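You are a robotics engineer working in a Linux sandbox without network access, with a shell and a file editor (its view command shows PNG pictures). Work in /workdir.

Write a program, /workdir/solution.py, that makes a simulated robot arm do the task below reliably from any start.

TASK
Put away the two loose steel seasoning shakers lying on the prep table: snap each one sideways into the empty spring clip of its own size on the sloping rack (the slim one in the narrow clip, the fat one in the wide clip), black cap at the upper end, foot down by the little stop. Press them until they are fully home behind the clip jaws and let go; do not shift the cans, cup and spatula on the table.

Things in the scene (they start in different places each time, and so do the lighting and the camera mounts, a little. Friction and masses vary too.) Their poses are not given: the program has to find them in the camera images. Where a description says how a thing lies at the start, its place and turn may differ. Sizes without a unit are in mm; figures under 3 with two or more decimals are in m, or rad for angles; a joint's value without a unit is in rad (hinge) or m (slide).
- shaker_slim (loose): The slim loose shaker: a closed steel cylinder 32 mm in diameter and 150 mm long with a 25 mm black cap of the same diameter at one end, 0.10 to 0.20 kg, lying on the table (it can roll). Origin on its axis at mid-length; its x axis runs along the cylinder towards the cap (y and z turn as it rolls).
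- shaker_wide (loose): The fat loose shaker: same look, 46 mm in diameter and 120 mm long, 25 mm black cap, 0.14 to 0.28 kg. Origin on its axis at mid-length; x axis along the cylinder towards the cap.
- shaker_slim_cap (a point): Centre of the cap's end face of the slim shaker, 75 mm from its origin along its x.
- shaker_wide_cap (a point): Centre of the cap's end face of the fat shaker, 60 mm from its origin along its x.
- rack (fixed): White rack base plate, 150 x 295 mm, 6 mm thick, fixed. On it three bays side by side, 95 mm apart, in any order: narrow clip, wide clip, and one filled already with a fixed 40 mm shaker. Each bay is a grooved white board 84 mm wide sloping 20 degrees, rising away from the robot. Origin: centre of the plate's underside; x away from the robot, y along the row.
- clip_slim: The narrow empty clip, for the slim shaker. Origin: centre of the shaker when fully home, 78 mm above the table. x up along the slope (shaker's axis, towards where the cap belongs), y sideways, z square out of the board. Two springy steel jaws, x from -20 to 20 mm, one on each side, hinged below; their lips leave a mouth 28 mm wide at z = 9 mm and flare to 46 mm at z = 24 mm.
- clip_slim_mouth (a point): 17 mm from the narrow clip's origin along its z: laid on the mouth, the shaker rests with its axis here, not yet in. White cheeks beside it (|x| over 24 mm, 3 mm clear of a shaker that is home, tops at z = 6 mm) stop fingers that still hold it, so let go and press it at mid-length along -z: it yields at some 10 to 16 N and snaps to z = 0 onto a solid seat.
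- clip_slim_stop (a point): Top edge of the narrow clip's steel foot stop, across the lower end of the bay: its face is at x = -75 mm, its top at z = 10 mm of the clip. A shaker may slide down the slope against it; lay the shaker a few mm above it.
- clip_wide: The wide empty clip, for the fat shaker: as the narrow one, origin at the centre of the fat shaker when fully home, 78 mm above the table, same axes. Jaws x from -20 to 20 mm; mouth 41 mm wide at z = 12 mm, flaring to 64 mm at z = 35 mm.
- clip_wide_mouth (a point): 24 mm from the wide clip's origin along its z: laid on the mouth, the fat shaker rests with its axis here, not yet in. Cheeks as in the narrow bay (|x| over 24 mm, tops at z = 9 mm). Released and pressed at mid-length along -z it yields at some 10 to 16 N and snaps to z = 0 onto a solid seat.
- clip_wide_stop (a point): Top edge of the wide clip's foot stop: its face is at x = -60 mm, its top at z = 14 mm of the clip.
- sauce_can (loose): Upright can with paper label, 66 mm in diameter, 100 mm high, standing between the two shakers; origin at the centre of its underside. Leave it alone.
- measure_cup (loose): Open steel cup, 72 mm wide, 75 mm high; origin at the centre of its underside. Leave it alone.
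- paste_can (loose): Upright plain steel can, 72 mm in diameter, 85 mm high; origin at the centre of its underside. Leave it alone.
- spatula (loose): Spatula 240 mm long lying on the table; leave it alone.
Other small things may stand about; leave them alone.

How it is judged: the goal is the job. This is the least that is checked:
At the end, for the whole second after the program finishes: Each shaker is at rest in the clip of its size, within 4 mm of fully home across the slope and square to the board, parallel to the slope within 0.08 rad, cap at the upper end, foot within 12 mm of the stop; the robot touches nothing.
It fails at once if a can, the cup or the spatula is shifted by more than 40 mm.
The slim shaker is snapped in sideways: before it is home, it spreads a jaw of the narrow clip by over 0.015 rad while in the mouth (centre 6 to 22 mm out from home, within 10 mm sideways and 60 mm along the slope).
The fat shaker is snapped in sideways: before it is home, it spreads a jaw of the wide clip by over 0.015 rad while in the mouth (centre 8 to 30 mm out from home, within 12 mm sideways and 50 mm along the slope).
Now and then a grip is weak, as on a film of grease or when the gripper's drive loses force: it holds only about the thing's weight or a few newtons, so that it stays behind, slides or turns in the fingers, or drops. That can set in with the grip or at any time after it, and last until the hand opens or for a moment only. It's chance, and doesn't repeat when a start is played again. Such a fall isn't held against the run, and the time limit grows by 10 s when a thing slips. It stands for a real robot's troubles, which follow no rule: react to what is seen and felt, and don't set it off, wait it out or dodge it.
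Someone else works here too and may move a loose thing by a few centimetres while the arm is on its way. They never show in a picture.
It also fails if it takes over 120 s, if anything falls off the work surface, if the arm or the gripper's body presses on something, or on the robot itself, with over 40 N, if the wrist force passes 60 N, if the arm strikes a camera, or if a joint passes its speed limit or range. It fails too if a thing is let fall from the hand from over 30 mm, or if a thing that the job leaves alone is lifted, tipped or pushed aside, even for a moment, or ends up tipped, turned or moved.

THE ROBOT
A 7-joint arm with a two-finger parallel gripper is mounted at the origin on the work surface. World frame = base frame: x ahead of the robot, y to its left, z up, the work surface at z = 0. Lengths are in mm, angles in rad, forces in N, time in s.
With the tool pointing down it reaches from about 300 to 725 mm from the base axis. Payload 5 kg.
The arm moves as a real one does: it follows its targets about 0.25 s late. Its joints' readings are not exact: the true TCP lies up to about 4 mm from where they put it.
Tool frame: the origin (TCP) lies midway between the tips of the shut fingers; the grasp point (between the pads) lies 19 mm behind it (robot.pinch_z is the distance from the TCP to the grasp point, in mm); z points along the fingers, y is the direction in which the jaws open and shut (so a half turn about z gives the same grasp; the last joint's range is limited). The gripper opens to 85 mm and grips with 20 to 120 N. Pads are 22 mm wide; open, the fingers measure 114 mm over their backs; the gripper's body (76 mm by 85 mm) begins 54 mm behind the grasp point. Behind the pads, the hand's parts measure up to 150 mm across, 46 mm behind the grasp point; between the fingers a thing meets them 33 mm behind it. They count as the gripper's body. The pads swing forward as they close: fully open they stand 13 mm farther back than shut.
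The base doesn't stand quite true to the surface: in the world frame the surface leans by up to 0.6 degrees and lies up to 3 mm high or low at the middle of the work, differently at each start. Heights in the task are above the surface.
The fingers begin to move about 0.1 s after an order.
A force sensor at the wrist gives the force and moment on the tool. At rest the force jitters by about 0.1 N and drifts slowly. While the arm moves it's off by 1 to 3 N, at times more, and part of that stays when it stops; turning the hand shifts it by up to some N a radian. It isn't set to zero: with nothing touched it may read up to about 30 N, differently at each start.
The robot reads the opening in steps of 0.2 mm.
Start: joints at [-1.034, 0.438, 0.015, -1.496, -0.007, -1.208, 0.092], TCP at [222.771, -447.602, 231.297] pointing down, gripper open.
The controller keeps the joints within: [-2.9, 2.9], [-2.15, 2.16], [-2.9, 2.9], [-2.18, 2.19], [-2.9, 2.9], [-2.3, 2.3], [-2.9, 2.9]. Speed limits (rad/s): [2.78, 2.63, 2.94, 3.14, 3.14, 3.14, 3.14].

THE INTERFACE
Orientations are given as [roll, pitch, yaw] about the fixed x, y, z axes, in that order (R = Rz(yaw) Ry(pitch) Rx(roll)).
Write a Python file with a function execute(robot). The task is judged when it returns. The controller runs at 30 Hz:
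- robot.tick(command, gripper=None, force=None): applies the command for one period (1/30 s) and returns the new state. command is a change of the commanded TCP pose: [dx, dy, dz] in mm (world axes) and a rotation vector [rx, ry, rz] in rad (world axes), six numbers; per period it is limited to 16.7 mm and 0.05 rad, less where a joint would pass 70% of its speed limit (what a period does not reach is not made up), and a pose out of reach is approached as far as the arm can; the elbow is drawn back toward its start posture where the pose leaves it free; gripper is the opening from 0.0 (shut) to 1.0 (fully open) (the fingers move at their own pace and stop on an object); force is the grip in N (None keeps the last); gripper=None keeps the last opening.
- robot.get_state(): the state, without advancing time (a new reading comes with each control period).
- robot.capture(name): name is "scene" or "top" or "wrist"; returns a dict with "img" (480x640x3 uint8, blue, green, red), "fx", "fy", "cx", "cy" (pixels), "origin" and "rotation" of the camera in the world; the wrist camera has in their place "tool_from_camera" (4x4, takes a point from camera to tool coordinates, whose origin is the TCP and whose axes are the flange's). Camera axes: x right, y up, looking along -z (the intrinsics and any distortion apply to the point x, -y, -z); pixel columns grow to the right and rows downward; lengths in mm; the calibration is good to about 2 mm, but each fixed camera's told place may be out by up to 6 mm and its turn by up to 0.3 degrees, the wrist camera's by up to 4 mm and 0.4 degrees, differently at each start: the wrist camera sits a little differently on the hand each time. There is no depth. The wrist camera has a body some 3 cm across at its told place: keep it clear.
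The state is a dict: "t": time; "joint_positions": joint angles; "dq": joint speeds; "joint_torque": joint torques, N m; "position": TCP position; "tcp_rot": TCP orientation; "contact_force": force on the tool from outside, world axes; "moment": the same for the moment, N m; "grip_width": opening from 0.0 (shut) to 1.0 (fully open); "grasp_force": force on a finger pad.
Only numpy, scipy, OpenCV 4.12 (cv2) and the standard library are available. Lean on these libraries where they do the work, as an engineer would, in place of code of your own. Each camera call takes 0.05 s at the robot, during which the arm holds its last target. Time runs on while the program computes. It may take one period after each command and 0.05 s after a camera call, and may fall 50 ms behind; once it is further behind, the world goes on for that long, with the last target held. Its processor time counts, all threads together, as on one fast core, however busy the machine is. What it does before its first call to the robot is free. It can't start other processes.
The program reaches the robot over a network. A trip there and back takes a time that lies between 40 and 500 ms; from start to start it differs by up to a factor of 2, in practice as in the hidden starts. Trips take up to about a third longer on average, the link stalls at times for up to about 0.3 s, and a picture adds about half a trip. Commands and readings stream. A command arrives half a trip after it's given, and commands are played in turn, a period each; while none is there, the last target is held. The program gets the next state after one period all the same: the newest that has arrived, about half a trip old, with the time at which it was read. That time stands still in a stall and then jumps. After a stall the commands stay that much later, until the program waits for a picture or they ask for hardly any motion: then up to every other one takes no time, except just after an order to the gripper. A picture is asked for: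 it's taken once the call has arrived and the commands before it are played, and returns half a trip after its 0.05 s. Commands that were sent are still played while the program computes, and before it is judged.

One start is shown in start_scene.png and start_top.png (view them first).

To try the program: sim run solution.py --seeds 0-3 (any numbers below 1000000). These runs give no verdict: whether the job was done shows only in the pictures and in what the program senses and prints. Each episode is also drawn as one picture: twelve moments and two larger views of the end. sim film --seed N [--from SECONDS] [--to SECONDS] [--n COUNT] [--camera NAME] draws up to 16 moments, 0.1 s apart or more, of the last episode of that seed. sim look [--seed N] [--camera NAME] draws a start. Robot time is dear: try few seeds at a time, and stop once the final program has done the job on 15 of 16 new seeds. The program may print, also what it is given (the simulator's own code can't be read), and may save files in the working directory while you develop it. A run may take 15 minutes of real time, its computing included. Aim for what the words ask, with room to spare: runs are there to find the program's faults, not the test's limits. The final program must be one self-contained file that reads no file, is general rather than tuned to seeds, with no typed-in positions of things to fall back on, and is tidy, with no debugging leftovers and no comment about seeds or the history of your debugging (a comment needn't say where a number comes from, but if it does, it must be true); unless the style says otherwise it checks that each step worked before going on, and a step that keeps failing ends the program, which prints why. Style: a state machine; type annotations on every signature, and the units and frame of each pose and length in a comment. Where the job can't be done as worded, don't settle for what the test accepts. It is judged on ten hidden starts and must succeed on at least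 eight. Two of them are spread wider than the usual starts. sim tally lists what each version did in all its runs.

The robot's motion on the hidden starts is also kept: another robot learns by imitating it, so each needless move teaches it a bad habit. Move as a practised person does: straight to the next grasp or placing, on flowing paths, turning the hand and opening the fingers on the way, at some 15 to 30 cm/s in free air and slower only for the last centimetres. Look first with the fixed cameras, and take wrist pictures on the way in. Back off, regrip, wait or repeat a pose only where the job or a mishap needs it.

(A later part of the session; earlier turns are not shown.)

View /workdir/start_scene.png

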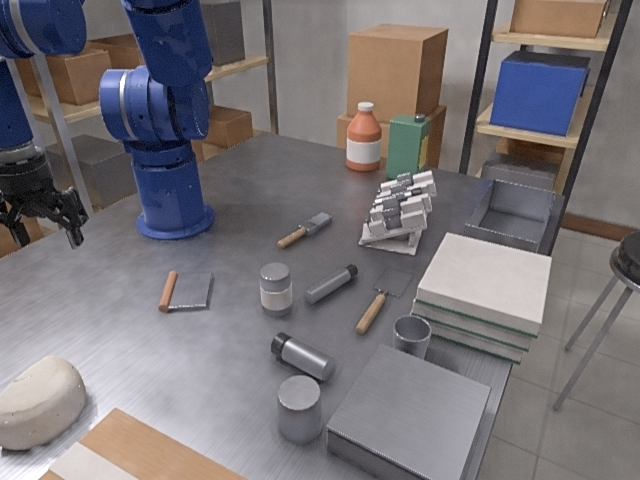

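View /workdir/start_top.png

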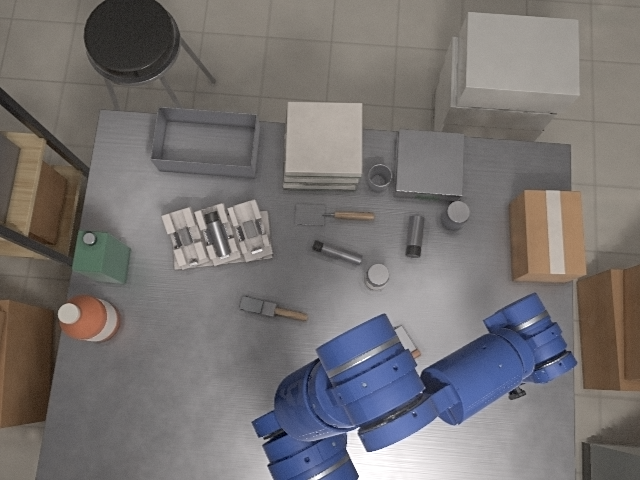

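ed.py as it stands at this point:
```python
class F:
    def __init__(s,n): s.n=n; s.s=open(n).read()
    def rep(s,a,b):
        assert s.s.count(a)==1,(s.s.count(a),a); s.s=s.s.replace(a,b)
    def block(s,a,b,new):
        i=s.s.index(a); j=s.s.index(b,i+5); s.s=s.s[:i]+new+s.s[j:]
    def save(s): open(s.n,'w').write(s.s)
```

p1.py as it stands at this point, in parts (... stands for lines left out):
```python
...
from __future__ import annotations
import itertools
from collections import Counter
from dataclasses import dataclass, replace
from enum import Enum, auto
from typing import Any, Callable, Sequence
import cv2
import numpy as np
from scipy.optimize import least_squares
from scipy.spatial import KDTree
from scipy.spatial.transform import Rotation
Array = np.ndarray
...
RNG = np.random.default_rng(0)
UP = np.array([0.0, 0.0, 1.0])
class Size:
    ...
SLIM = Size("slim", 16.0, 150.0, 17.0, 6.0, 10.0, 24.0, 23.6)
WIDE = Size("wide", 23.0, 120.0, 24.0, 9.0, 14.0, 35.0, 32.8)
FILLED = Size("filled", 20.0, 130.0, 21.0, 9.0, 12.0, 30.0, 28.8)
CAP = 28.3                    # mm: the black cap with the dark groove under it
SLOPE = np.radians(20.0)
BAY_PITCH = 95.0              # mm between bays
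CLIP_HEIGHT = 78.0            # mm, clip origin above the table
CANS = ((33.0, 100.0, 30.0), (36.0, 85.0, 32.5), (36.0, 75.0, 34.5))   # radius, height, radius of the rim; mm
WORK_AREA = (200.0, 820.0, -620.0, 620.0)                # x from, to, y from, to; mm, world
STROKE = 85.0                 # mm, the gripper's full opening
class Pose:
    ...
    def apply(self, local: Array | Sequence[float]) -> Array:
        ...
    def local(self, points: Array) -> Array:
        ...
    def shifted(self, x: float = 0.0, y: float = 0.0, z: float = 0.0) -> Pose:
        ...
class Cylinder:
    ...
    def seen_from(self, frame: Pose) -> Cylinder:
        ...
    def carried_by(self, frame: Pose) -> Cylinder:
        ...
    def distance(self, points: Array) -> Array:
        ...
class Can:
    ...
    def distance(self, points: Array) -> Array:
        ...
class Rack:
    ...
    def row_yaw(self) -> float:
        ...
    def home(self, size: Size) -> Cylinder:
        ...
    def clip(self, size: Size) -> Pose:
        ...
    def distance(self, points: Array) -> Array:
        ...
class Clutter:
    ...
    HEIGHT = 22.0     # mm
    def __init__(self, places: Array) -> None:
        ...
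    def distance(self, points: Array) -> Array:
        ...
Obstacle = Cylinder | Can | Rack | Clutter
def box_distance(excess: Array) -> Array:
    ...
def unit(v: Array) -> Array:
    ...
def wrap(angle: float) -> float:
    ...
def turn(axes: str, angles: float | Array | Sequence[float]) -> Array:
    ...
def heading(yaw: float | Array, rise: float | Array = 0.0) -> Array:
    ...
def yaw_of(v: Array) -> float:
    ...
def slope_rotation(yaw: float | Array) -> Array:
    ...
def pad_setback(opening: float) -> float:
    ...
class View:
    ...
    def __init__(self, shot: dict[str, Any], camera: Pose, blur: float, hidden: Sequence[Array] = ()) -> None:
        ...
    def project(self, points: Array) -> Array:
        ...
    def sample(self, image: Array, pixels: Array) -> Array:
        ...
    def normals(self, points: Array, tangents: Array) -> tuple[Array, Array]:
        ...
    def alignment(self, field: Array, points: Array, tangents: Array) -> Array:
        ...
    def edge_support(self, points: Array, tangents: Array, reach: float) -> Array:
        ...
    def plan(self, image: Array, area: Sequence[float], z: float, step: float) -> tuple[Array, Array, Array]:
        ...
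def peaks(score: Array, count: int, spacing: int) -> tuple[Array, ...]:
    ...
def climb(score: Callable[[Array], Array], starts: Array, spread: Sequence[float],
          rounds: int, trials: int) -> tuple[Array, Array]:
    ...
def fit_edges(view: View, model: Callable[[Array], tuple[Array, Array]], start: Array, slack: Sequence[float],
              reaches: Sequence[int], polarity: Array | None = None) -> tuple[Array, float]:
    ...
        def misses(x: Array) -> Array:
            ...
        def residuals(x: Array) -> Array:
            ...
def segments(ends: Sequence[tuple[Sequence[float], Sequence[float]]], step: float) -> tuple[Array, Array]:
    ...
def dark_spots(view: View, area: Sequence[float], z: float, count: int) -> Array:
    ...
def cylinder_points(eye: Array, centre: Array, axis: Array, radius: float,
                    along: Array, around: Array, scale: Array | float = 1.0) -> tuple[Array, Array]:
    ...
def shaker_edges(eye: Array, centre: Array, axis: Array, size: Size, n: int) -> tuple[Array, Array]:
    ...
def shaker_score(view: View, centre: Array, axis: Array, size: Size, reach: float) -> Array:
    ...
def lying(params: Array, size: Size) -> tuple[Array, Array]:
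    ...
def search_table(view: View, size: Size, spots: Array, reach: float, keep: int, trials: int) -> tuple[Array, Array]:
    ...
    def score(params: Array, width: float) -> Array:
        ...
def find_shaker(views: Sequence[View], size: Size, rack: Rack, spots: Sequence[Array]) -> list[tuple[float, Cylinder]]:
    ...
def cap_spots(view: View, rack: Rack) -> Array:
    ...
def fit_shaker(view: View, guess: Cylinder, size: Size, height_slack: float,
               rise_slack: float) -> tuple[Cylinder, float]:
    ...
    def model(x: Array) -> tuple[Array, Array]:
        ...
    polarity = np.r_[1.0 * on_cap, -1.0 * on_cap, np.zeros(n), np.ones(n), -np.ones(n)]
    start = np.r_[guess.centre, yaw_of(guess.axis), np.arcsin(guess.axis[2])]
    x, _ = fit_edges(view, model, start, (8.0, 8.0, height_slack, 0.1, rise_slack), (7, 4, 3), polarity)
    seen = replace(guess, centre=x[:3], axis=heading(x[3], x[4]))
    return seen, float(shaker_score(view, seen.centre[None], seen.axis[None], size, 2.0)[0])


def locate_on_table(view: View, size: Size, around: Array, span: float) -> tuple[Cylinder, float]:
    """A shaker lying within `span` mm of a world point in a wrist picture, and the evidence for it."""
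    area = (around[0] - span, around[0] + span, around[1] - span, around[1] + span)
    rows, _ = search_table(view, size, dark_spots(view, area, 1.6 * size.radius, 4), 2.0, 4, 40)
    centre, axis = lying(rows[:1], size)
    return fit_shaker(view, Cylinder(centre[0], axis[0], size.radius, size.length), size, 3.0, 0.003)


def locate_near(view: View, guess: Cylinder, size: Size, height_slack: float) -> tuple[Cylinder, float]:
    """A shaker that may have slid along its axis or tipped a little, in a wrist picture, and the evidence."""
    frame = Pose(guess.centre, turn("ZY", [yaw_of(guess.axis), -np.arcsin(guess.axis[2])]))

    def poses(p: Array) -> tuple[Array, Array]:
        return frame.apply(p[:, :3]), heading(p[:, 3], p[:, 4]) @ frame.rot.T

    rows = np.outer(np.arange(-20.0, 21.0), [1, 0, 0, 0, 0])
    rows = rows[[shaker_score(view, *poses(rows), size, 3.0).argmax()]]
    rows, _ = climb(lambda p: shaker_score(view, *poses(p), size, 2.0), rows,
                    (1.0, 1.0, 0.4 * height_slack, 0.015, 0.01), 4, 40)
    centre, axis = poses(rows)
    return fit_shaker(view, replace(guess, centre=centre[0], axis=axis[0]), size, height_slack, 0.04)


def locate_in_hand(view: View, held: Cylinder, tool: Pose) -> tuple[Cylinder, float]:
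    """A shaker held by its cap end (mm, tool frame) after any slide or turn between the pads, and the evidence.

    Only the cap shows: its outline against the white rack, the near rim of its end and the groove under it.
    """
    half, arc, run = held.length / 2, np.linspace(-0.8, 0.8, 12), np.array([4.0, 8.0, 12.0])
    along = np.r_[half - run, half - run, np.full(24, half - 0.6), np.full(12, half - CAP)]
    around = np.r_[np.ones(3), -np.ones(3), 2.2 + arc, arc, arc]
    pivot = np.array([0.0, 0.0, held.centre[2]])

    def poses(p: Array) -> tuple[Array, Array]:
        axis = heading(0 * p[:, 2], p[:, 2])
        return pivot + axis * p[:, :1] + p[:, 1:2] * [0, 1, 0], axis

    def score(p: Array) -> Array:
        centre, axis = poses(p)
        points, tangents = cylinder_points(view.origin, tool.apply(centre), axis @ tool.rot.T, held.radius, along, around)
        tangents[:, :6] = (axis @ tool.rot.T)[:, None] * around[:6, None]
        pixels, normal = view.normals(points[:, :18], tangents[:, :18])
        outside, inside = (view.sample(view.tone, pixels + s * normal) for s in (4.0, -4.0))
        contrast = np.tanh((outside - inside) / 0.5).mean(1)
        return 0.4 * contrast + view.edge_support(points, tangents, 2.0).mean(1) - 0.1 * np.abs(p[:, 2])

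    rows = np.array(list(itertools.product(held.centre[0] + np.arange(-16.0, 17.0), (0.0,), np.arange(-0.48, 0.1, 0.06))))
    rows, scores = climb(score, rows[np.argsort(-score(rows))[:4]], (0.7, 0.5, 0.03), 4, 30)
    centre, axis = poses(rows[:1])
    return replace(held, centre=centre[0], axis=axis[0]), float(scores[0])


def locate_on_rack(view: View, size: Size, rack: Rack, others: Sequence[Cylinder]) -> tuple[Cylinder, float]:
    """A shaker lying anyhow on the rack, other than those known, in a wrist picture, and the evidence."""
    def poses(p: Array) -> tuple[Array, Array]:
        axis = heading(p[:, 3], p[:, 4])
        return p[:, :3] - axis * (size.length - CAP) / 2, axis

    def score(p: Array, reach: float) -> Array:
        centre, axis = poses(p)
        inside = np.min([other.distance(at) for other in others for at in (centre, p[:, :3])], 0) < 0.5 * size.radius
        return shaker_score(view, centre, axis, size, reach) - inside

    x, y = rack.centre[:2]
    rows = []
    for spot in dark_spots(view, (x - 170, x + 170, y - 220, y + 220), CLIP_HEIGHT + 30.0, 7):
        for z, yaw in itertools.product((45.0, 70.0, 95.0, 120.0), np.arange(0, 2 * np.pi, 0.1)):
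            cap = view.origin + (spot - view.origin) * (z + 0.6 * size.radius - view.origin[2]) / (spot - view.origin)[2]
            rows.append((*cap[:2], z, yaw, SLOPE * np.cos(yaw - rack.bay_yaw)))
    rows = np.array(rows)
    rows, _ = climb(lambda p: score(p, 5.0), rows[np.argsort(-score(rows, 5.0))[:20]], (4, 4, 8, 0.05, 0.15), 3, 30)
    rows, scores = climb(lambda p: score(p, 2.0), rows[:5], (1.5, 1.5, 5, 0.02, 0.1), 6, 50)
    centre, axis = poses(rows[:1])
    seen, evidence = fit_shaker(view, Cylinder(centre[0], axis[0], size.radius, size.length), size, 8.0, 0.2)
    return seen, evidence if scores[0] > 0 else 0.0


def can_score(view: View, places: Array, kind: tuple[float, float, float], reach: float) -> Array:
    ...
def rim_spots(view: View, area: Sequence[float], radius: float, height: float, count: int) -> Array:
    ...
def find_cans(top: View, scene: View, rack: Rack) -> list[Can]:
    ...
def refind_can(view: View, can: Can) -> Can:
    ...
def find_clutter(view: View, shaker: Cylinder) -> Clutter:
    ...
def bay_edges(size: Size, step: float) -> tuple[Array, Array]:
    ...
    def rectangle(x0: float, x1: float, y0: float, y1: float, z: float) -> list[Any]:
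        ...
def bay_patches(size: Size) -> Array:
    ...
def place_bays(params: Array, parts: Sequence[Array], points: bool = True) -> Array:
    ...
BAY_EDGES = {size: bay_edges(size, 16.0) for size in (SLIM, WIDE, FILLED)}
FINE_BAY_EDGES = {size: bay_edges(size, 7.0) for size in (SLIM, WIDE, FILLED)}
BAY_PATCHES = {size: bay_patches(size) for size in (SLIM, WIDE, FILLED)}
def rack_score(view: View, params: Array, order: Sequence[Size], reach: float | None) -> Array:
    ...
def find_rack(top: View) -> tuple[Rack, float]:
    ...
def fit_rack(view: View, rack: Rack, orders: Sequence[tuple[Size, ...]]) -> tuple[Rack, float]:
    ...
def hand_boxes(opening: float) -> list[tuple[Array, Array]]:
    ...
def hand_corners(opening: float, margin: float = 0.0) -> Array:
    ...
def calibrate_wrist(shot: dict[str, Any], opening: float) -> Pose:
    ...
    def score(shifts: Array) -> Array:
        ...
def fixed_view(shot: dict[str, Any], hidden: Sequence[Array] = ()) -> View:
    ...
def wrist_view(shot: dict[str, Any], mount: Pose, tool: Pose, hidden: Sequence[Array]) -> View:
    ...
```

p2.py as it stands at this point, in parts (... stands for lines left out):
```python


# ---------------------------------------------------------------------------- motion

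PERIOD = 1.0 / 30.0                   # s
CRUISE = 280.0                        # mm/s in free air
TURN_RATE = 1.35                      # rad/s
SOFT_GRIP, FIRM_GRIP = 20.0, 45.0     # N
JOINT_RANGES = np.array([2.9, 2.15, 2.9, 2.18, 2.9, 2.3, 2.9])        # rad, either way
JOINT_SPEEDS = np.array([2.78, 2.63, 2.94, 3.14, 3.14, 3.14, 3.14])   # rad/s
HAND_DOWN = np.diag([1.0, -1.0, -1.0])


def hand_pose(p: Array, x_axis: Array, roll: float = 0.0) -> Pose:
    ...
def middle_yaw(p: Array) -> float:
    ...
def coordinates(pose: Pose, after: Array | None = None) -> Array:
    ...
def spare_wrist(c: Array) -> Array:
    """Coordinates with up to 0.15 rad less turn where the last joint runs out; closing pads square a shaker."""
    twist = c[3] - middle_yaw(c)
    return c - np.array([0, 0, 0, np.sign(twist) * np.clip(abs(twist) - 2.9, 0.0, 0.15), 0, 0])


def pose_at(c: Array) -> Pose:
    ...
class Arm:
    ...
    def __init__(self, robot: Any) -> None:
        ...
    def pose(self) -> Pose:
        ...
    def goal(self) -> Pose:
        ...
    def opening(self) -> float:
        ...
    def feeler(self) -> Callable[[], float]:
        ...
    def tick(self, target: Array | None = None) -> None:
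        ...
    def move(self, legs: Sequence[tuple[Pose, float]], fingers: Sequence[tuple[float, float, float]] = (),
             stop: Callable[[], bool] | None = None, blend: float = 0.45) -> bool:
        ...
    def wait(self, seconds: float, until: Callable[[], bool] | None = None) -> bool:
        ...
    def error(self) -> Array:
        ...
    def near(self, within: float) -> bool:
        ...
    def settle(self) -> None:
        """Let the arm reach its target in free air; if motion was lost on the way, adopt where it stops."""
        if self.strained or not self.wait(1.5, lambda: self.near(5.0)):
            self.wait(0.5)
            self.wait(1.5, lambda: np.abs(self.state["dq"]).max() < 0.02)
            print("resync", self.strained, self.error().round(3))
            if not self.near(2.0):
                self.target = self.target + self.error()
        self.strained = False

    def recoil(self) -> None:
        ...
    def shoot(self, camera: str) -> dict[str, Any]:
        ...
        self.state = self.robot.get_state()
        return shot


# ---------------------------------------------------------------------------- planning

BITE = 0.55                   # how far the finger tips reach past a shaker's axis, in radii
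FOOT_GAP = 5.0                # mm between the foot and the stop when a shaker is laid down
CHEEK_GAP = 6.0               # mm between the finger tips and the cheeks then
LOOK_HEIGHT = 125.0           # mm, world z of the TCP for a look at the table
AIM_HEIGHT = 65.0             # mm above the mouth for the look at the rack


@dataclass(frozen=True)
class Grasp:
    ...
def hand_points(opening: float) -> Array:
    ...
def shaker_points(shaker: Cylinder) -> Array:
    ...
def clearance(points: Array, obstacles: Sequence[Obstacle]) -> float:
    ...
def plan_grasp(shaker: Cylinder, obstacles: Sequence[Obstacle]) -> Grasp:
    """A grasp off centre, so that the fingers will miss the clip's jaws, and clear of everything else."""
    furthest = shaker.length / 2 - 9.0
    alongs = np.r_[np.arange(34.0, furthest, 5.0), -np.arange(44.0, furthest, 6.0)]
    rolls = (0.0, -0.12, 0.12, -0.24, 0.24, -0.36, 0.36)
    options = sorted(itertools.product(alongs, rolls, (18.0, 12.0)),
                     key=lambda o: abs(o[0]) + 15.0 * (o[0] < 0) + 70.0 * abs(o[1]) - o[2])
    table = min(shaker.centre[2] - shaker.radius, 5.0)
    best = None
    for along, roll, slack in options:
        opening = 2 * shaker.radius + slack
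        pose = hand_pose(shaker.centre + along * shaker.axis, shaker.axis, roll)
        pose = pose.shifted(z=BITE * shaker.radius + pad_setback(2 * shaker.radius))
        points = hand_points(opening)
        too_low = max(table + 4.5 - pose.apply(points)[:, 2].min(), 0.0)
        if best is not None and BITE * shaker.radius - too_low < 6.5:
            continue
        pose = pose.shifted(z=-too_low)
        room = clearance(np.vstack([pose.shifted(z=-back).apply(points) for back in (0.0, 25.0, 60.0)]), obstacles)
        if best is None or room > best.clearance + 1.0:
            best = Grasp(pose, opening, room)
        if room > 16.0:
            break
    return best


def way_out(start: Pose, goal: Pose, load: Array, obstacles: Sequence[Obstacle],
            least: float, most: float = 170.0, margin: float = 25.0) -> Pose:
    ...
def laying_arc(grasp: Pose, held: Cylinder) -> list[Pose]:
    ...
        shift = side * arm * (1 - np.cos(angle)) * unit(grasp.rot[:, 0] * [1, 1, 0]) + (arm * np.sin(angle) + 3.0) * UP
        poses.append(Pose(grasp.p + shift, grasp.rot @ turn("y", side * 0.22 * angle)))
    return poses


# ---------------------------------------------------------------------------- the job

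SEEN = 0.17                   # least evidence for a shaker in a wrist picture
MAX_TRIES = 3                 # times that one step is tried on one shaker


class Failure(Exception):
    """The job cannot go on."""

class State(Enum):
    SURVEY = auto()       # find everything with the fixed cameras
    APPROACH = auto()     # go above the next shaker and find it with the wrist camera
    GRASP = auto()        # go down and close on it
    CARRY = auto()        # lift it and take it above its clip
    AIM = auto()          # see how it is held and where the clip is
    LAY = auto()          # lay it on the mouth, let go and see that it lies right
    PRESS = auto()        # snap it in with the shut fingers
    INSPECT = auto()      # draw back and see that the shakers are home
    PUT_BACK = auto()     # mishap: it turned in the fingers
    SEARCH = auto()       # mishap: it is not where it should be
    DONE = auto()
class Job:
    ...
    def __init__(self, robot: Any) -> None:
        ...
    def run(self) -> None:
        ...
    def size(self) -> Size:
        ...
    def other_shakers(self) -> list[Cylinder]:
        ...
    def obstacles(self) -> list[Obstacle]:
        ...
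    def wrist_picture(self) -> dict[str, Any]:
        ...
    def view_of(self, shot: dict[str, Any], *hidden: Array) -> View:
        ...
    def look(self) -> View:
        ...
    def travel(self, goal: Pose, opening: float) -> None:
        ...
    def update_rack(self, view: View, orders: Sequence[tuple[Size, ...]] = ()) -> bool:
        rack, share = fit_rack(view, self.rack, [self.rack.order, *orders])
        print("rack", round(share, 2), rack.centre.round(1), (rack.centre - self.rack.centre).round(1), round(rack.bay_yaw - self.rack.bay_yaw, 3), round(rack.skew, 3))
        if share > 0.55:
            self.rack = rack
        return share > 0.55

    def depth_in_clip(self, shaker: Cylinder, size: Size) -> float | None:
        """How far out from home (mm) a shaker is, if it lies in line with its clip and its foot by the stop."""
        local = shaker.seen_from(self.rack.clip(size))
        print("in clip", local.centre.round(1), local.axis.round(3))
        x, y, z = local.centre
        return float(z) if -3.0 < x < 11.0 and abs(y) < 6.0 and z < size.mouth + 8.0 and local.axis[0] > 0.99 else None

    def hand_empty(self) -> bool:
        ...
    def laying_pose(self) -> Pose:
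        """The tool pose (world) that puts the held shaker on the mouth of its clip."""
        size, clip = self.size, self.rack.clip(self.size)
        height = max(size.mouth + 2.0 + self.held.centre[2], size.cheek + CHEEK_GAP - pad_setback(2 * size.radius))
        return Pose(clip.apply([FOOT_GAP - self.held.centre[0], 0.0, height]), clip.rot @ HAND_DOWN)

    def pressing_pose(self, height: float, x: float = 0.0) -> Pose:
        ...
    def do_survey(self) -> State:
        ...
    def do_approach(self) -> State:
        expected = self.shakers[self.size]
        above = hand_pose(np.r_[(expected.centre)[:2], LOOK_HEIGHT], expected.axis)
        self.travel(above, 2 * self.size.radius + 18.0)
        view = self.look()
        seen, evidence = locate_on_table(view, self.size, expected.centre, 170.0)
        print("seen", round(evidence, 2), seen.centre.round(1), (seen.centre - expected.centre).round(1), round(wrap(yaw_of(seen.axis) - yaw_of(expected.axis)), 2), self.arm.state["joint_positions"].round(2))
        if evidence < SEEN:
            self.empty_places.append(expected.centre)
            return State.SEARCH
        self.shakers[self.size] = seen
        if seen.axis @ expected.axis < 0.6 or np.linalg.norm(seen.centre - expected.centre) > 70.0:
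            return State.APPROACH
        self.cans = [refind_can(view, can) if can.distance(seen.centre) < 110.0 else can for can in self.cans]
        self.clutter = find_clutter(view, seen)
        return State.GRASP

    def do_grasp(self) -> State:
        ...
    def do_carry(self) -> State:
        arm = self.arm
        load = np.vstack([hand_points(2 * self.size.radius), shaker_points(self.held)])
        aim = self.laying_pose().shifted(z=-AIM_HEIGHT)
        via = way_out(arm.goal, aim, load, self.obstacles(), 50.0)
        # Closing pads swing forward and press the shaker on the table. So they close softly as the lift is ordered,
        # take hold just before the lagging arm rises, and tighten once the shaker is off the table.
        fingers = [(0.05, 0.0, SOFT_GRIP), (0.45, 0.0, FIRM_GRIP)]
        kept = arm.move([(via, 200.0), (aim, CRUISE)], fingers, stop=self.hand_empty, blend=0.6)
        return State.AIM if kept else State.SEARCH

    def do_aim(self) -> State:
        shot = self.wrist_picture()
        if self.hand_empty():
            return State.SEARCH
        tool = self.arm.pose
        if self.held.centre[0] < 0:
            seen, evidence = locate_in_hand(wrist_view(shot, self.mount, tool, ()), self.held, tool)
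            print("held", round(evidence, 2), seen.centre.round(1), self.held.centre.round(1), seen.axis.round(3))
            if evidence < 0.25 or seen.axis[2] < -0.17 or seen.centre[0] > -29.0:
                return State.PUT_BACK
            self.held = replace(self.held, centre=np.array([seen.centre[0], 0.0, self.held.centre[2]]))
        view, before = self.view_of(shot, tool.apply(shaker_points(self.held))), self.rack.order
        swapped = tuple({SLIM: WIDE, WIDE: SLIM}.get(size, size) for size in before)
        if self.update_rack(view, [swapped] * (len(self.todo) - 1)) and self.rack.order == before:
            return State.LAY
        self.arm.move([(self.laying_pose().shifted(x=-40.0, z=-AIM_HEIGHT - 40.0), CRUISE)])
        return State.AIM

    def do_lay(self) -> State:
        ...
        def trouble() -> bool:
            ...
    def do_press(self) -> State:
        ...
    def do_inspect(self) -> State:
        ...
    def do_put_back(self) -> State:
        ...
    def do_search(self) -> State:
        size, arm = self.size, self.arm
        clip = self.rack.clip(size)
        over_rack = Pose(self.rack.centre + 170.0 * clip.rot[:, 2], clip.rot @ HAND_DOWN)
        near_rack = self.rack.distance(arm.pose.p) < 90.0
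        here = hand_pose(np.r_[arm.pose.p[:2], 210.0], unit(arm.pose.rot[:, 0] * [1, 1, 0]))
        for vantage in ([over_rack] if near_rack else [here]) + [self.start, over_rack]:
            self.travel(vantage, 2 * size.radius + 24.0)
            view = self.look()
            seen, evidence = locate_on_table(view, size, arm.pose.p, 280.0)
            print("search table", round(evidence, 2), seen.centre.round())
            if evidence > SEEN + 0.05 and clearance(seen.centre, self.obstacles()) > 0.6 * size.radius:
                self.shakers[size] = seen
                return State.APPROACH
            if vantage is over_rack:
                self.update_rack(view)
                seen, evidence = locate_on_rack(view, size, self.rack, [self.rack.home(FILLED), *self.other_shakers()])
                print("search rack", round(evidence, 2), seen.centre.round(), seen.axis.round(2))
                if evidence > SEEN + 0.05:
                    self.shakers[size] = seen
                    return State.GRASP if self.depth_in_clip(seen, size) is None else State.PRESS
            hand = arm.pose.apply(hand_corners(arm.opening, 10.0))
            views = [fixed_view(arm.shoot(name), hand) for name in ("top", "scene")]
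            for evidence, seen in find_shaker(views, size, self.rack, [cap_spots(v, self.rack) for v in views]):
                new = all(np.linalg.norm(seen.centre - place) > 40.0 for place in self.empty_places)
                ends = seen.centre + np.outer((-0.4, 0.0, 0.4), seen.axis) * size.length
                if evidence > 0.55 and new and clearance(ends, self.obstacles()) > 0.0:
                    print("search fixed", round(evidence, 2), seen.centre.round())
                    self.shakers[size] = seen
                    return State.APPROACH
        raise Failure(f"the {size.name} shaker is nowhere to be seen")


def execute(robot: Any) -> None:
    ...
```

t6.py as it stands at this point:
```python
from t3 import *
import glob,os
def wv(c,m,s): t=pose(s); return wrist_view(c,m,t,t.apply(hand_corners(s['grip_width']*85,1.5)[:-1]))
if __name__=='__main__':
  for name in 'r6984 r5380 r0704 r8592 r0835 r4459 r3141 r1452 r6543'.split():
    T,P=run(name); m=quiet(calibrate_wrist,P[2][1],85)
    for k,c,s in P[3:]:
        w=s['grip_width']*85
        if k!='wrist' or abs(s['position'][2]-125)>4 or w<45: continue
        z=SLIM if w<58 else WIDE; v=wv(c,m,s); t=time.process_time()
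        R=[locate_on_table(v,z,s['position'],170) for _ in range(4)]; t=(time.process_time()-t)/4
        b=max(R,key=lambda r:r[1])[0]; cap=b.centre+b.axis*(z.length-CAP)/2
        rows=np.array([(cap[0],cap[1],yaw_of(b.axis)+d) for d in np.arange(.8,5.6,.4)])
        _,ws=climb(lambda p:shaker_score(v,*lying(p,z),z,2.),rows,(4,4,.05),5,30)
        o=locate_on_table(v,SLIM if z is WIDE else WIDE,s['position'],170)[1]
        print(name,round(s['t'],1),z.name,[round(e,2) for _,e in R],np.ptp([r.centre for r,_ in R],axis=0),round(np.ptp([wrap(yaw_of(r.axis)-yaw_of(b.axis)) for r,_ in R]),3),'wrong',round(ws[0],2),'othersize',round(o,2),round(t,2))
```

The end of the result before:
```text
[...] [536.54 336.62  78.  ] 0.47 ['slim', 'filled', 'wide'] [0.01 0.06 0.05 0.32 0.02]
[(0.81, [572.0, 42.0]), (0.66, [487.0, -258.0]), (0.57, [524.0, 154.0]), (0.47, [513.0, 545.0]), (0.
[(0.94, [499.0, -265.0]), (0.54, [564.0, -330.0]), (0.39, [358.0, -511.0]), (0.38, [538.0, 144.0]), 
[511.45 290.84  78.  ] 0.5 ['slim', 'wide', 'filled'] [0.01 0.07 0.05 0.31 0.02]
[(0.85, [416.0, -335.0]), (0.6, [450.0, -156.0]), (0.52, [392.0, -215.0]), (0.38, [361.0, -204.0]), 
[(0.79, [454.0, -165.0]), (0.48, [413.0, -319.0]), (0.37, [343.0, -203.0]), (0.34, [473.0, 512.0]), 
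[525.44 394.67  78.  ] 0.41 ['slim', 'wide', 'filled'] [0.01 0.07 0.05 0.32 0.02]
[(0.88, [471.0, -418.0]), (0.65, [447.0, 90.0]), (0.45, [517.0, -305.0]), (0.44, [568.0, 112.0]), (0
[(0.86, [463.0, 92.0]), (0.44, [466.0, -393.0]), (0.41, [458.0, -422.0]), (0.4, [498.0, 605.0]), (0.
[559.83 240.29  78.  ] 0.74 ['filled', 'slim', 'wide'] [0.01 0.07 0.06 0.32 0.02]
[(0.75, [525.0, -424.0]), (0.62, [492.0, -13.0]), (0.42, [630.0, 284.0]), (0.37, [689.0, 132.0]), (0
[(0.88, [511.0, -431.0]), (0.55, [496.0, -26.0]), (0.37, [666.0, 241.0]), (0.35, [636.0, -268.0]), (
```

```bash
cd /workdir; sim tally | tail -12; python3 - <<'E'
from ed import F
a=F('p1.py'); b=F('p2.py')
a.block("def locate_on_table","def locate_near",'''def locate_on_table(view: View, size: Size, expected: Cylinder, span: float) -> tuple[Cylinder, float]:
    """A shaker lying within `span` mm of where it is expected, in a wrist picture, and the evidence for it."""
    x, y = expected.centre[:2]
    spots = dark_spots(view, (x - span, x + span, y - span, y + span), 1.6 * size.radius, 4)
    rows, _ = search_table(view, size, spots, 2.0, 4, 40)
    as_expected = np.array([(*spot[:2], yaw_of(expected.axis)) for spot in spots[:2]])
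    for reach, spread in ((4.0, (7.0, 7.0, 0.1)), (2.0, (3.0, 3.0, 0.04))):
        as_expected, _ = climb(lambda p: shaker_score(view, *lying(p, size), size, reach), as_expected, spread, 3, 70)
    fits = [fit_shaker(view, Cylinder(centre, axis, size.radius, size.length), size, 3.0, 0.003)
            for centre, axis in zip(*lying(np.vstack([rows[:2], as_expected[:1]]), size))]
    return max(fits, key=lambda fit: fit[1] + 0.05 * (fit[0].axis @ expected.axis > 0.85))


''')
a.rep('''        axis = heading(0 * p[:, 2], p[:, 2])
        return pivot + axis * p[:, :1] + p[:, 1:2] * [0, 1, 0], axis''','''        axis = heading(p[:, 3], p[:, 2])
        return pivot + axis * p[:, :1] + p[:, 1:2] * [0, 1, 0], axis''')
a.rep("- 0.1 * np.abs(p[:, 2])","- np.abs(p) @ [0, 0.01, 0.1, 0.2]")
a.block("    rows = np.array(list(itertools.product(held.centre[0]","    centre, axis = poses(rows[:1])",'''    rows = np.array(list(itertools.product(held.centre[0] + np.arange(-12.0, 13.0), (0.0,),
                                           np.arange(-0.48, 0.1, 0.08), np.arange(-0.18, 0.2, 0.06))))
    rows, scores = climb(score, rows[np.argsort(-score(rows))[:5]], (0.7, 0.6, 0.04, 0.03), 4, 40)
''')
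a.save()
b.rep("np.clip(abs(twist) - 2.9, 0.0, 0.15)","np.clip(abs(twist) - 3.0, 0.0, 0.12)")
b.rep("with up to 0.15 rad less turn where the last joint runs out; closing pads square a shaker.","with a little less turn where the last joint runs out, and the elbow has to make up the rest.")
b.rep("FOOT_GAP = 5.0 ","FOOT_GAP = 8.0 ")
b.rep("20.0, 45.0 ","20.0, 35.0 ")
b.rep('''        return Pose(clip.apply([FOOT_GAP - self.held.centre[0], 0.0, height]), clip.rot @ HAND_DOWN)
''','''        along = FOOT_GAP - self.held.centre @ self.held.axis
        return Pose(clip.apply([along, 0.0, height]), clip.rot @ HAND_DOWN @ turn("z", -yaw_of(self.held.axis)))

    def aiming_pose(self, height: float = AIM_HEIGHT) -> Pose:
        """The tool pose (world) for a look at the clip from a height (mm) above the laying pose."""
        return self.laying_pose().shifted(x=-0.25 * height, z=-height)
''')
b.rep("aim = self.laying_pose().shifted(z=-AIM_HEIGHT)","aim = self.aiming_pose()")
b.rep("self.laying_pose().shifted(x=-40.0, z=-AIM_HEIGHT - 40.0)","self.aiming_pose(AIM_HEIGHT + 50.0)")
b.rep('''            self.held = replace(self.held, centre=np.array([seen.centre[0], 0.0, self.held.centre[2]]))
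''','''            axis = heading(yaw_of(seen.axis) * (abs(seen.axis[1]) > 0.06))
            self.held = replace(self.held, centre=seen.centre[0] * axis + self.held.centre[2] * UP, axis=axis)
''')
b.rep("seen.centre[0] > -29.0","seen.centre[0] > -27.0")
b.rep("np.arange(34.0, furthest, 5.0), -np.arange(44.0, furthest, 6.0)","np.arange(32.0, furthest, 6.0), -np.arange(46.0, furthest, 4.0)")
b.rep("abs(o[0]) + 15.0 * (o[0] < 0) +","abs(o[0]) + 25.0 * (o[0] < 0) +")
b.rep("seen.centre[0] > -27.0","seen.centre[0] > -25.0")
b.rep("        if room > 16.0:","        if room > 14.0:")
b.rep("def depth_in_clip(self, shaker: Cylinder, size: Size)","def depth_in_clip(self, shaker: Cylinder, size: Size)")
b.rep("-3.0 < x < 11.0 and","-3.0 < x < 11.0 + 0.2 * z and")
b.rep("self.near(5.0)):","self.near(4.0)):")
b.rep("SEEN = 0.17 ","SEEN = 0.2  ")
b.rep("        seen, evidence = locate_on_table(view, self.size, expected.centre, 170.0)\n","""        seen, evidence = locate_on_table(view, self.size, expected, 170.0)
        if evidence < 0.3 and len(self.todo) == 2:
            other, its_evidence = locate_on_table(view, self.todo[1], expected, 170.0)
            if its_evidence > evidence + 0.08 and expected.distance(other.centre) < 10.0:      # sizes were mixed up
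                self.shakers[self.size] = replace(self.shakers[self.todo[1]], radius=seen.radius, length=seen.length)
                self.todo.reverse()
                seen, evidence = other, its_evidence
""")
b.rep("locate_on_table(view, size, arm.pose.p, 280.0)","locate_on_table(view, size, replace(self.shakers[size], centre=arm.pose.p), 280.0)")
b.s=b.s.replace("SEEN + 0.05","SEEN + 0.06")
b.save()
E
sed -i "s/locate_on_table(v,z,s\['position'\],170)/locate_on_table(v,z,Cylinder(s['position'],pose(s).rot[:,0],1,1),170)/; s/locate_on_table(v,SLIM if z is WIDE else WIDE,s\['position'\],170)/locate_on_table(v,SLIM if z is WIDE else WIDE,Cylinder(s['position'],pose(s).rot[:,0],1,1),170)/" t6.py
OMP_NUM_THREADS=1 python3 t6.py | sed 's/np.float64//g' | cut -c1-75 | paste - -; cat > t7.py <<'E'
from t6 import *
for name in 'r6984 r5380 r0704 r8592 r0835 r4459 r3141 r1452 r6543 r3482'.split():
    T,P=run(name); m=quiet(calibrate_wrist,P[2][1],85); rack,_=find_rack(fixed_view(P[0][1]))
    for k,c,s in P[3:]:
        w=s['grip_width']*85
        if k!='wrist' or s['position'][1]<90 or abs(s['tcp_rot'][1])<.2: continue
        if 25<w<48:
            z=SLIM if w<38 else WIDE; t=pose(s); g=Cylinder(np.array([-34,0,-(.55*z.radius if name[1:] not in('1452','6543','3482') else 6)-pad_setback(2*z.radius)]),np.array([1.,0,0]),z.radius,z.length)
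            t0=time.process_time(); seen,e=locate_in_hand(wrist_view(c,m,t,[]),g,t); print(name,round(s['t'],1),z.name,round(e,2),seen.centre,seen.axis,round(time.process_time()-t0,2))
        else:
            v=wv(c,m,s); rack,_=fit_rack(v,rack,[rack.order]); print('     ',end='')
            for z in (SLIM,WIDE):
                for h in (0,z.mouth):
                    seen,e=locate_near(v,replace(rack.home(z),centre=rack.clip(z).apply([2,0,h])),z,5.); print(z.name,h,round(e,2),seen.seen_from(rack.clip(z)).centre.round(0),end=' | ')
            print()
E
OMP_NUM_THREADS=1 python3 t7.py
```

```text
version 1, cap.py: 1 runs, on seeds 0; peak wrist force 0 N, highest fall 0 mm, largest shift of a thing to be left alone 0 mm
version 2, cap.py: 15 runs, on seeds 1-15; peak wrist force 0 N, highest fall 0 mm, largest shift of a thing to be left alone 0 mm
version 3, survey.py: 1 runs, on seeds 0; peak wrist force 2 N, highest fall 0 mm, largest shift of a thing to be left alone 0 mm
version 4, dev.py: 2 runs, on seeds 0-1; peak wrist force 60 N, highest fall 1 mm, largest shift of a thing to be left alone 0 mm
version 5, dev.py: 1 runs, on seeds 0; peak wrist force 60 N, highest fall 0 mm, largest shift of a thing to be left alone 0 mm
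version 6, dev.py: 4 runs, on seeds 0-3; peak wrist force 61 N, highest fall 2 mm, largest shift of a thing to be left alone 0 mm
version 7, dev.py: 4 runs, on seeds 0-3; peak wrist force 44 N, highest fall 2 mm, largest shift of a thing to be left alone 0 mm
version 8, dev.py: 3 runs, on seeds 0-2; peak wrist force 25 N, highest fall 1 mm, largest shift of a thing to be left alone 0 mm
version 9, dev.py: 7 runs, on seeds 2-8; peak wrist force 40 N, highest fall 4 mm, largest shift of a thing to be left alone 0 mm
The program as it stands hasn't run.
r6984 4.3 slim [0.41, 0.41, 0.41, 0.41] [0.01 0.02 0.07] 0.0 wrong 0.22 oth	r6984 7.0 slim [0.41, 0.41, 0.41, 0.41] [0.01 0.02 0.06] 0.0 wrong 0.23 oth
r6984 10.8 slim [0.43, 0.43, 0.43, 0.43] [0.02 0.01 0.05] 0.0 wrong 0.22 ot	r6984 13.5 slim [0.36, 0.36, 0.36, 0.36] [0.14 0.07 0.51] 0.001 wrong 0.21 
r6984 29.4 wide [0.39, 0.39, 0.39, 0.39] [0.01 0.02 0.11] 0.0 wrong 0.18 ot	r6984 43.7 wide [0.34, 0.34, 0.34, 0.34] [0.01 0.02 0.07] 0.0 wrong 0.17 ot
r5380 4.3 slim [0.31, 0.31, 0.31, 0.31] [0.01 0.03 0.1 ] 0.0 wrong 0.22 oth	r5380 18.2 wide [0.34, 0.34, 0.34, 0.34] [0.01 0.01 0.04] 0.0 wrong 0.2 oth
r0704 5.5 wide [0.39, 0.39, 0.39, 0.39] [0.02 0.01 0.11] 0.0 wrong 0.22 oth	r0704 24.7 wide [0.39, 0.39, 0.39, 0.39] [0.01 0.01 0.04] 0.0 wrong 0.23 ot
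r0704 40.4 slim [0.4, 0.4, 0.4, 0.4] [0.01 0.01 0.07] 0.001 wrong 0.23 othe	r8592 4.7 wide [0.32, 0.32, 0.32, 0.32] [0.02 0.02 0.19] 0.001 wrong 0.25 o
r8592 19.3 slim [0.38, 0.38, 0.38, 0.38] [0.01 0.02 0.07] 0.0 wrong 0.24 ot	r8592 35.5 slim [0.36, 0.36, 0.36, 0.36] [0.02 0.02 0.15] 0.001 wrong 0.23 
r0835 4.3 wide [0.47, 0.47, 0.47, 0.47] [0.01 0.01 0.04] 0.0 wrong 0.15 oth	r0835 20.4 slim [0.42, 0.42, 0.42, 0.42] [0.02 0.03 0.08] 0.0 wrong 0.2 oth
r4459 5.2 slim [0.41, 0.41, 0.41, 0.41] [0.01 0.05 0.19] 0.0 wrong 0.21 oth	r4459 19.5 wide [0.5, 0.5, 0.5, 0.5] [0.02 0.02 0.02] 0.001 wrong 0.2 other
r3141 5.1 wide [0.37, 0.37, 0.37, 0.37] [0.01 0.02 0.07] 0.001 wrong 0.17 o	r3141 22.3 slim [0.38, 0.38, 0.38, 0.38] [0.01 0.01 0.08] 0.001 wrong 0.21 
r1452 4.2 slim [0.31, 0.31, 0.31, 0.31] [0.02 0.01 0.05] 0.0 wrong 0.21 oth	r1452 20.5 slim [0.27, 0.27, 0.27, 0.27] [0.03 0.01 0.03] 0.0 wrong 0.2 oth
r1452 36.7 slim [0.28, 0.26, 0.26, 0.28] [2.96 0.42 0.14] 0.045 wrong 0.21 	r1452 52.9 slim [0.3, 0.3, 0.26, 0.3] [8.75 1.27 2.03] 0.017 wrong 0.21 oth
r6543 3.7 wide [0.4, 0.4, 0.4, 0.4] [0.05 0.01 0.25] 0.001 wrong 0.2 others	r6543 20.1 wide [0.41, 0.41, 0.41, 0.41] [0.   0.02 0.03] 0.001 wrong 0.16 
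r6543 37.6 wide [0.4, 0.4, 0.4, 0.4] [0.02 0.01 0.09] 0.001 wrong 0.2 other	r6543 54.3 wide [0.41, 0.41, 0.41, 0.41] [0.03 0.01 0.05] 0.001 wrong 0.19 
r6984 20.2 slim 0.39 [-35.46   0.92 -11.91] [1.   0.03 0.07] 0.03
     slim 0 0.34 [ 4.  1. 12.] | slim 17.0 0.37 [ 4.  0. 15.] | wide 0 0.11 [22.  1. -3.] | wide 24.0 0.08 [23.  1. 24.] | 
r6984 34.4 wide 0.43 [-35.78  -1.29  -2.7 ] [ 0.94  0.05 -0.33] 0.03
r6984 48.7 wide 0.34 [-32.06  -0.17 -16.94] [ 1.   -0.03  0.06] 0.03
     slim 0 0.36 [-1.  1. -1.] | slim 17.0 0.12 [-1.  2. 10.] | wide 0 0.24 [0. 0. 5.] | wide 24.0 0.32 [ 2. -1. 23.] | 
     slim 0 0.34 [-2.  0.  1.] | slim 17.0 0.29 [-0.  1. 11.] | wide 0 0.24 [-0. -2.  1.] | wide 24.0 0.25 [ 3.  3. 40.] | 
r5380 10.3 slim 0.55 [-38.38   0.92 -10.38] [ 1.   -0.03  0.02] 0.03
     slim 0 0.28 [ 6.  1. -5.] | slim 17.0 0.35 [ 5. -0. 14.] | wide 0 0.0 [-18.   0.   0.] | wide 24.0 0.0 [-18.   0.  24.] | 
r5380 23.5 wide 0.5 [-35.36   0.   -16.69] [ 1.   -0.    0.04] 0.03
     slim 0 0.04 [-4. -0.  5.] | slim 17.0 0.04 [-18.   1.   9.] | wide 0 0.19 [-1.  1.  2.] | wide 24.0 0.29 [ 0.  2. 20.] | 
     slim 0 0.35 [1. 2. 1.] | slim 17.0 0.3 [ 1. -1. 11.] | wide 0 0.43 [0. 1. 1.] | wide 24.0 0.18 [-1.  0. 16.] | 
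r0704 12.2 wide 0.45 [-32.11  -0.09 -17.24] [1.   0.02 0.06] 0.03
r0704 31.3 wide 0.25 [-41.6   -3.15 -11.87] [ 0.99  0.06 -0.08] 0.03
     slim 0 0.0 [-18.   0.  -0.] | slim 17.0 0.0 [-18.   0.  17.] | wide 0 0.29 [ 4. -1. -1.] | wide 24.0 0.31 [ 4. -1. 28.] | 
r0704 46.3 slim 0.49 [-35.31  -2.79 -11.53] [0.99 0.08 0.06] 0.03
     slim 0 0.26 [ 1. -0. -1.] | slim 17.0 0.31 [-0. -1. 18.] | wide 0 0.02 [ 8.  4. -0.] | wide 24.0 0.0 [-18.   0.  24.] | 
     slim 0 0.38 [-0.  0. -1.] | slim 17.0 0.36 [ 1. -4. 17.] | wide 0 0.31 [ 0. -1.  1.] | wide 24.0 0.14 [ 2. -1. 19.] | 
r8592 10.2 wide 0.48 [-33.76  -0.48 -17.11] [1.   0.01 0.06] 0.03
     slim 0 0.0 [-18.   0.  -0.] | slim 17.0 0.0 [-18.   0.  17.] | wide 0 0.26 [ 2. -0.  5.] | wide 24.0 0.34 [ 3. -1. 25.] | 
r8592 25.4 slim 0.49 [-32.92   5.35  -9.96] [ 0.99 -0.16  0.01] 0.03
r8592 41.5 slim 0.52 [-35.12   6.78 -17.08] [ 0.96 -0.19  0.21] 0.03
     slim 0 0.32 [ 4.  4. -3.] | slim 17.0 0.37 [ 3.  1. 14.] | wide 0 0.0 [-2.  1. -1.] | wide 24.0 0.0 [-18.  -0.  24.] | 
     slim 0 0.37 [-1.  1. -1.] | slim 17.0 0.39 [-1.  1.  6.] | wide 0 0.39 [1. 3. 1.] | wide 24.0 0.37 [ 5. -0. 16.] | 
r0835 10.9 wide 0.5 [-38.86   1.7  -14.31] [ 1.   -0.06 -0.02] 0.03
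     slim 0 0.01 [14.  0. -1.] | slim 17.0 0.0 [-18.   0.  17.] | wide 0 0.2 [-3.  0.  4.] | wide 24.0 0.27 [-0. -0. 23.] | 
r0835 26.0 slim 0.54 [-36.59  -0.2   -6.73] [ 1.    0.   -0.08] 0.03
     slim 0 0.26 [-2.  1. -2.] | slim 17.0 0.31 [-3.  1. 16.] | wide 0 0.0 [-18.   0.   0.] | wide 24.0 0.0 [-18.  -0.  24.] | 
     slim 0 0.32 [-0.  1. -1.] | slim 17.0 0.29 [ 1. -1. 11.] | wide 0 0.41 [-1.  2. -1.] | wide 24.0 0.12 [-2.  3. 15.] | 
r4459 10.5 slim 0.55 [-35.38   3.8  -11.32] [ 0.99 -0.09  0.05] 0.03
     slim 0 0.43 [ 5.  1. 12.] | slim 17.0 0.45 [ 4.  1. 16.] | wide 0 0.11 [7. 2. 3.] | wide 24.0 0.05 [ 6. -1. 25.] | 
r4459 24.2 wide 0.54 [-31.56  -0.07 -17.2 ] [1.   0.01 0.06] 0.03
     slim 0 0.37 [ 1.  2. -0.] | slim 17.0 0.33 [ 1. -0.  8.] | wide 0 0.3 [ 1.  1. -0.] | wide 24.0 0.4 [ 2.  0. 24.] | 
     slim 0 0.42 [ 0. -0.  1.] | slim 17.0 0.36 [ 1. -1. 19.] | wide 0 0.47 [ 1. -2. -1.] | wide 24.0 0.33 [ 1. -0. 16.] | 
r3141 13.7 wide 0.51 [-34.72  -5.15 -15.25] [0.99 0.16 0.  ] 0.03
     slim 0 0.07 [16. -1.  3.] | slim 17.0 0.07 [-17.  -1.  14.] | wide 0 0.25 [-2.  1.  9.] | wide 24.0 0.33 [-0. -1. 26.] | 
r3141 27.8 slim 0.49 [-34.51  -0.14 -12.05] [1.   0.01 0.07] 0.03
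     slim 0 0.31 [ 4.  1. -1.] | slim 17.0 0.39 [ 3. -0. 19.] | wide 0 0.31 [2. 2. 6.] | wide 24.0 0.16 [ 5. -3. 11.] | 
     slim 0 0.37 [-1. -3. -2.] | slim 17.0 0.29 [-0.  1. 11.] | wide 0 0.29 [-1. -2. -1.] | wide 24.0 0.29 [ 2. -2. 13.] | 
r1452 10.4 slim 0.57 [-34.2    0.77  -8.62] [ 1.   -0.02  0.05] 0.03
r1452 26.7 slim 0.54 [-34.07   1.16  -8.76] [ 1.   -0.02  0.06] 0.03
r1452 43.0 slim 0.52 [-33.55  -0.51  -8.69] [1.   0.03 0.06] 0.03
r6543 10.1 wide 0.48 [-33.36  -0.03 -10.44] [ 1.   -0.04  0.06] 0.03
r6543 26.9 wide 0.49 [-34.19  -0.03 -10.75] [ 1.   -0.02  0.07] 0.03
r6543 44.1 wide 0.42 [-34.59   1.14 -10.36] [ 1.   -0.05  0.05] 0.03
r3482 13.7 wide 0.48 [-34.61  -6.04  -7.79] [ 0.98  0.17 -0.02] 0.03
r3482 30.5 wide 0.45 [-34.42   2.58  -9.6 ] [ 1.   -0.08  0.03] 0.03
```

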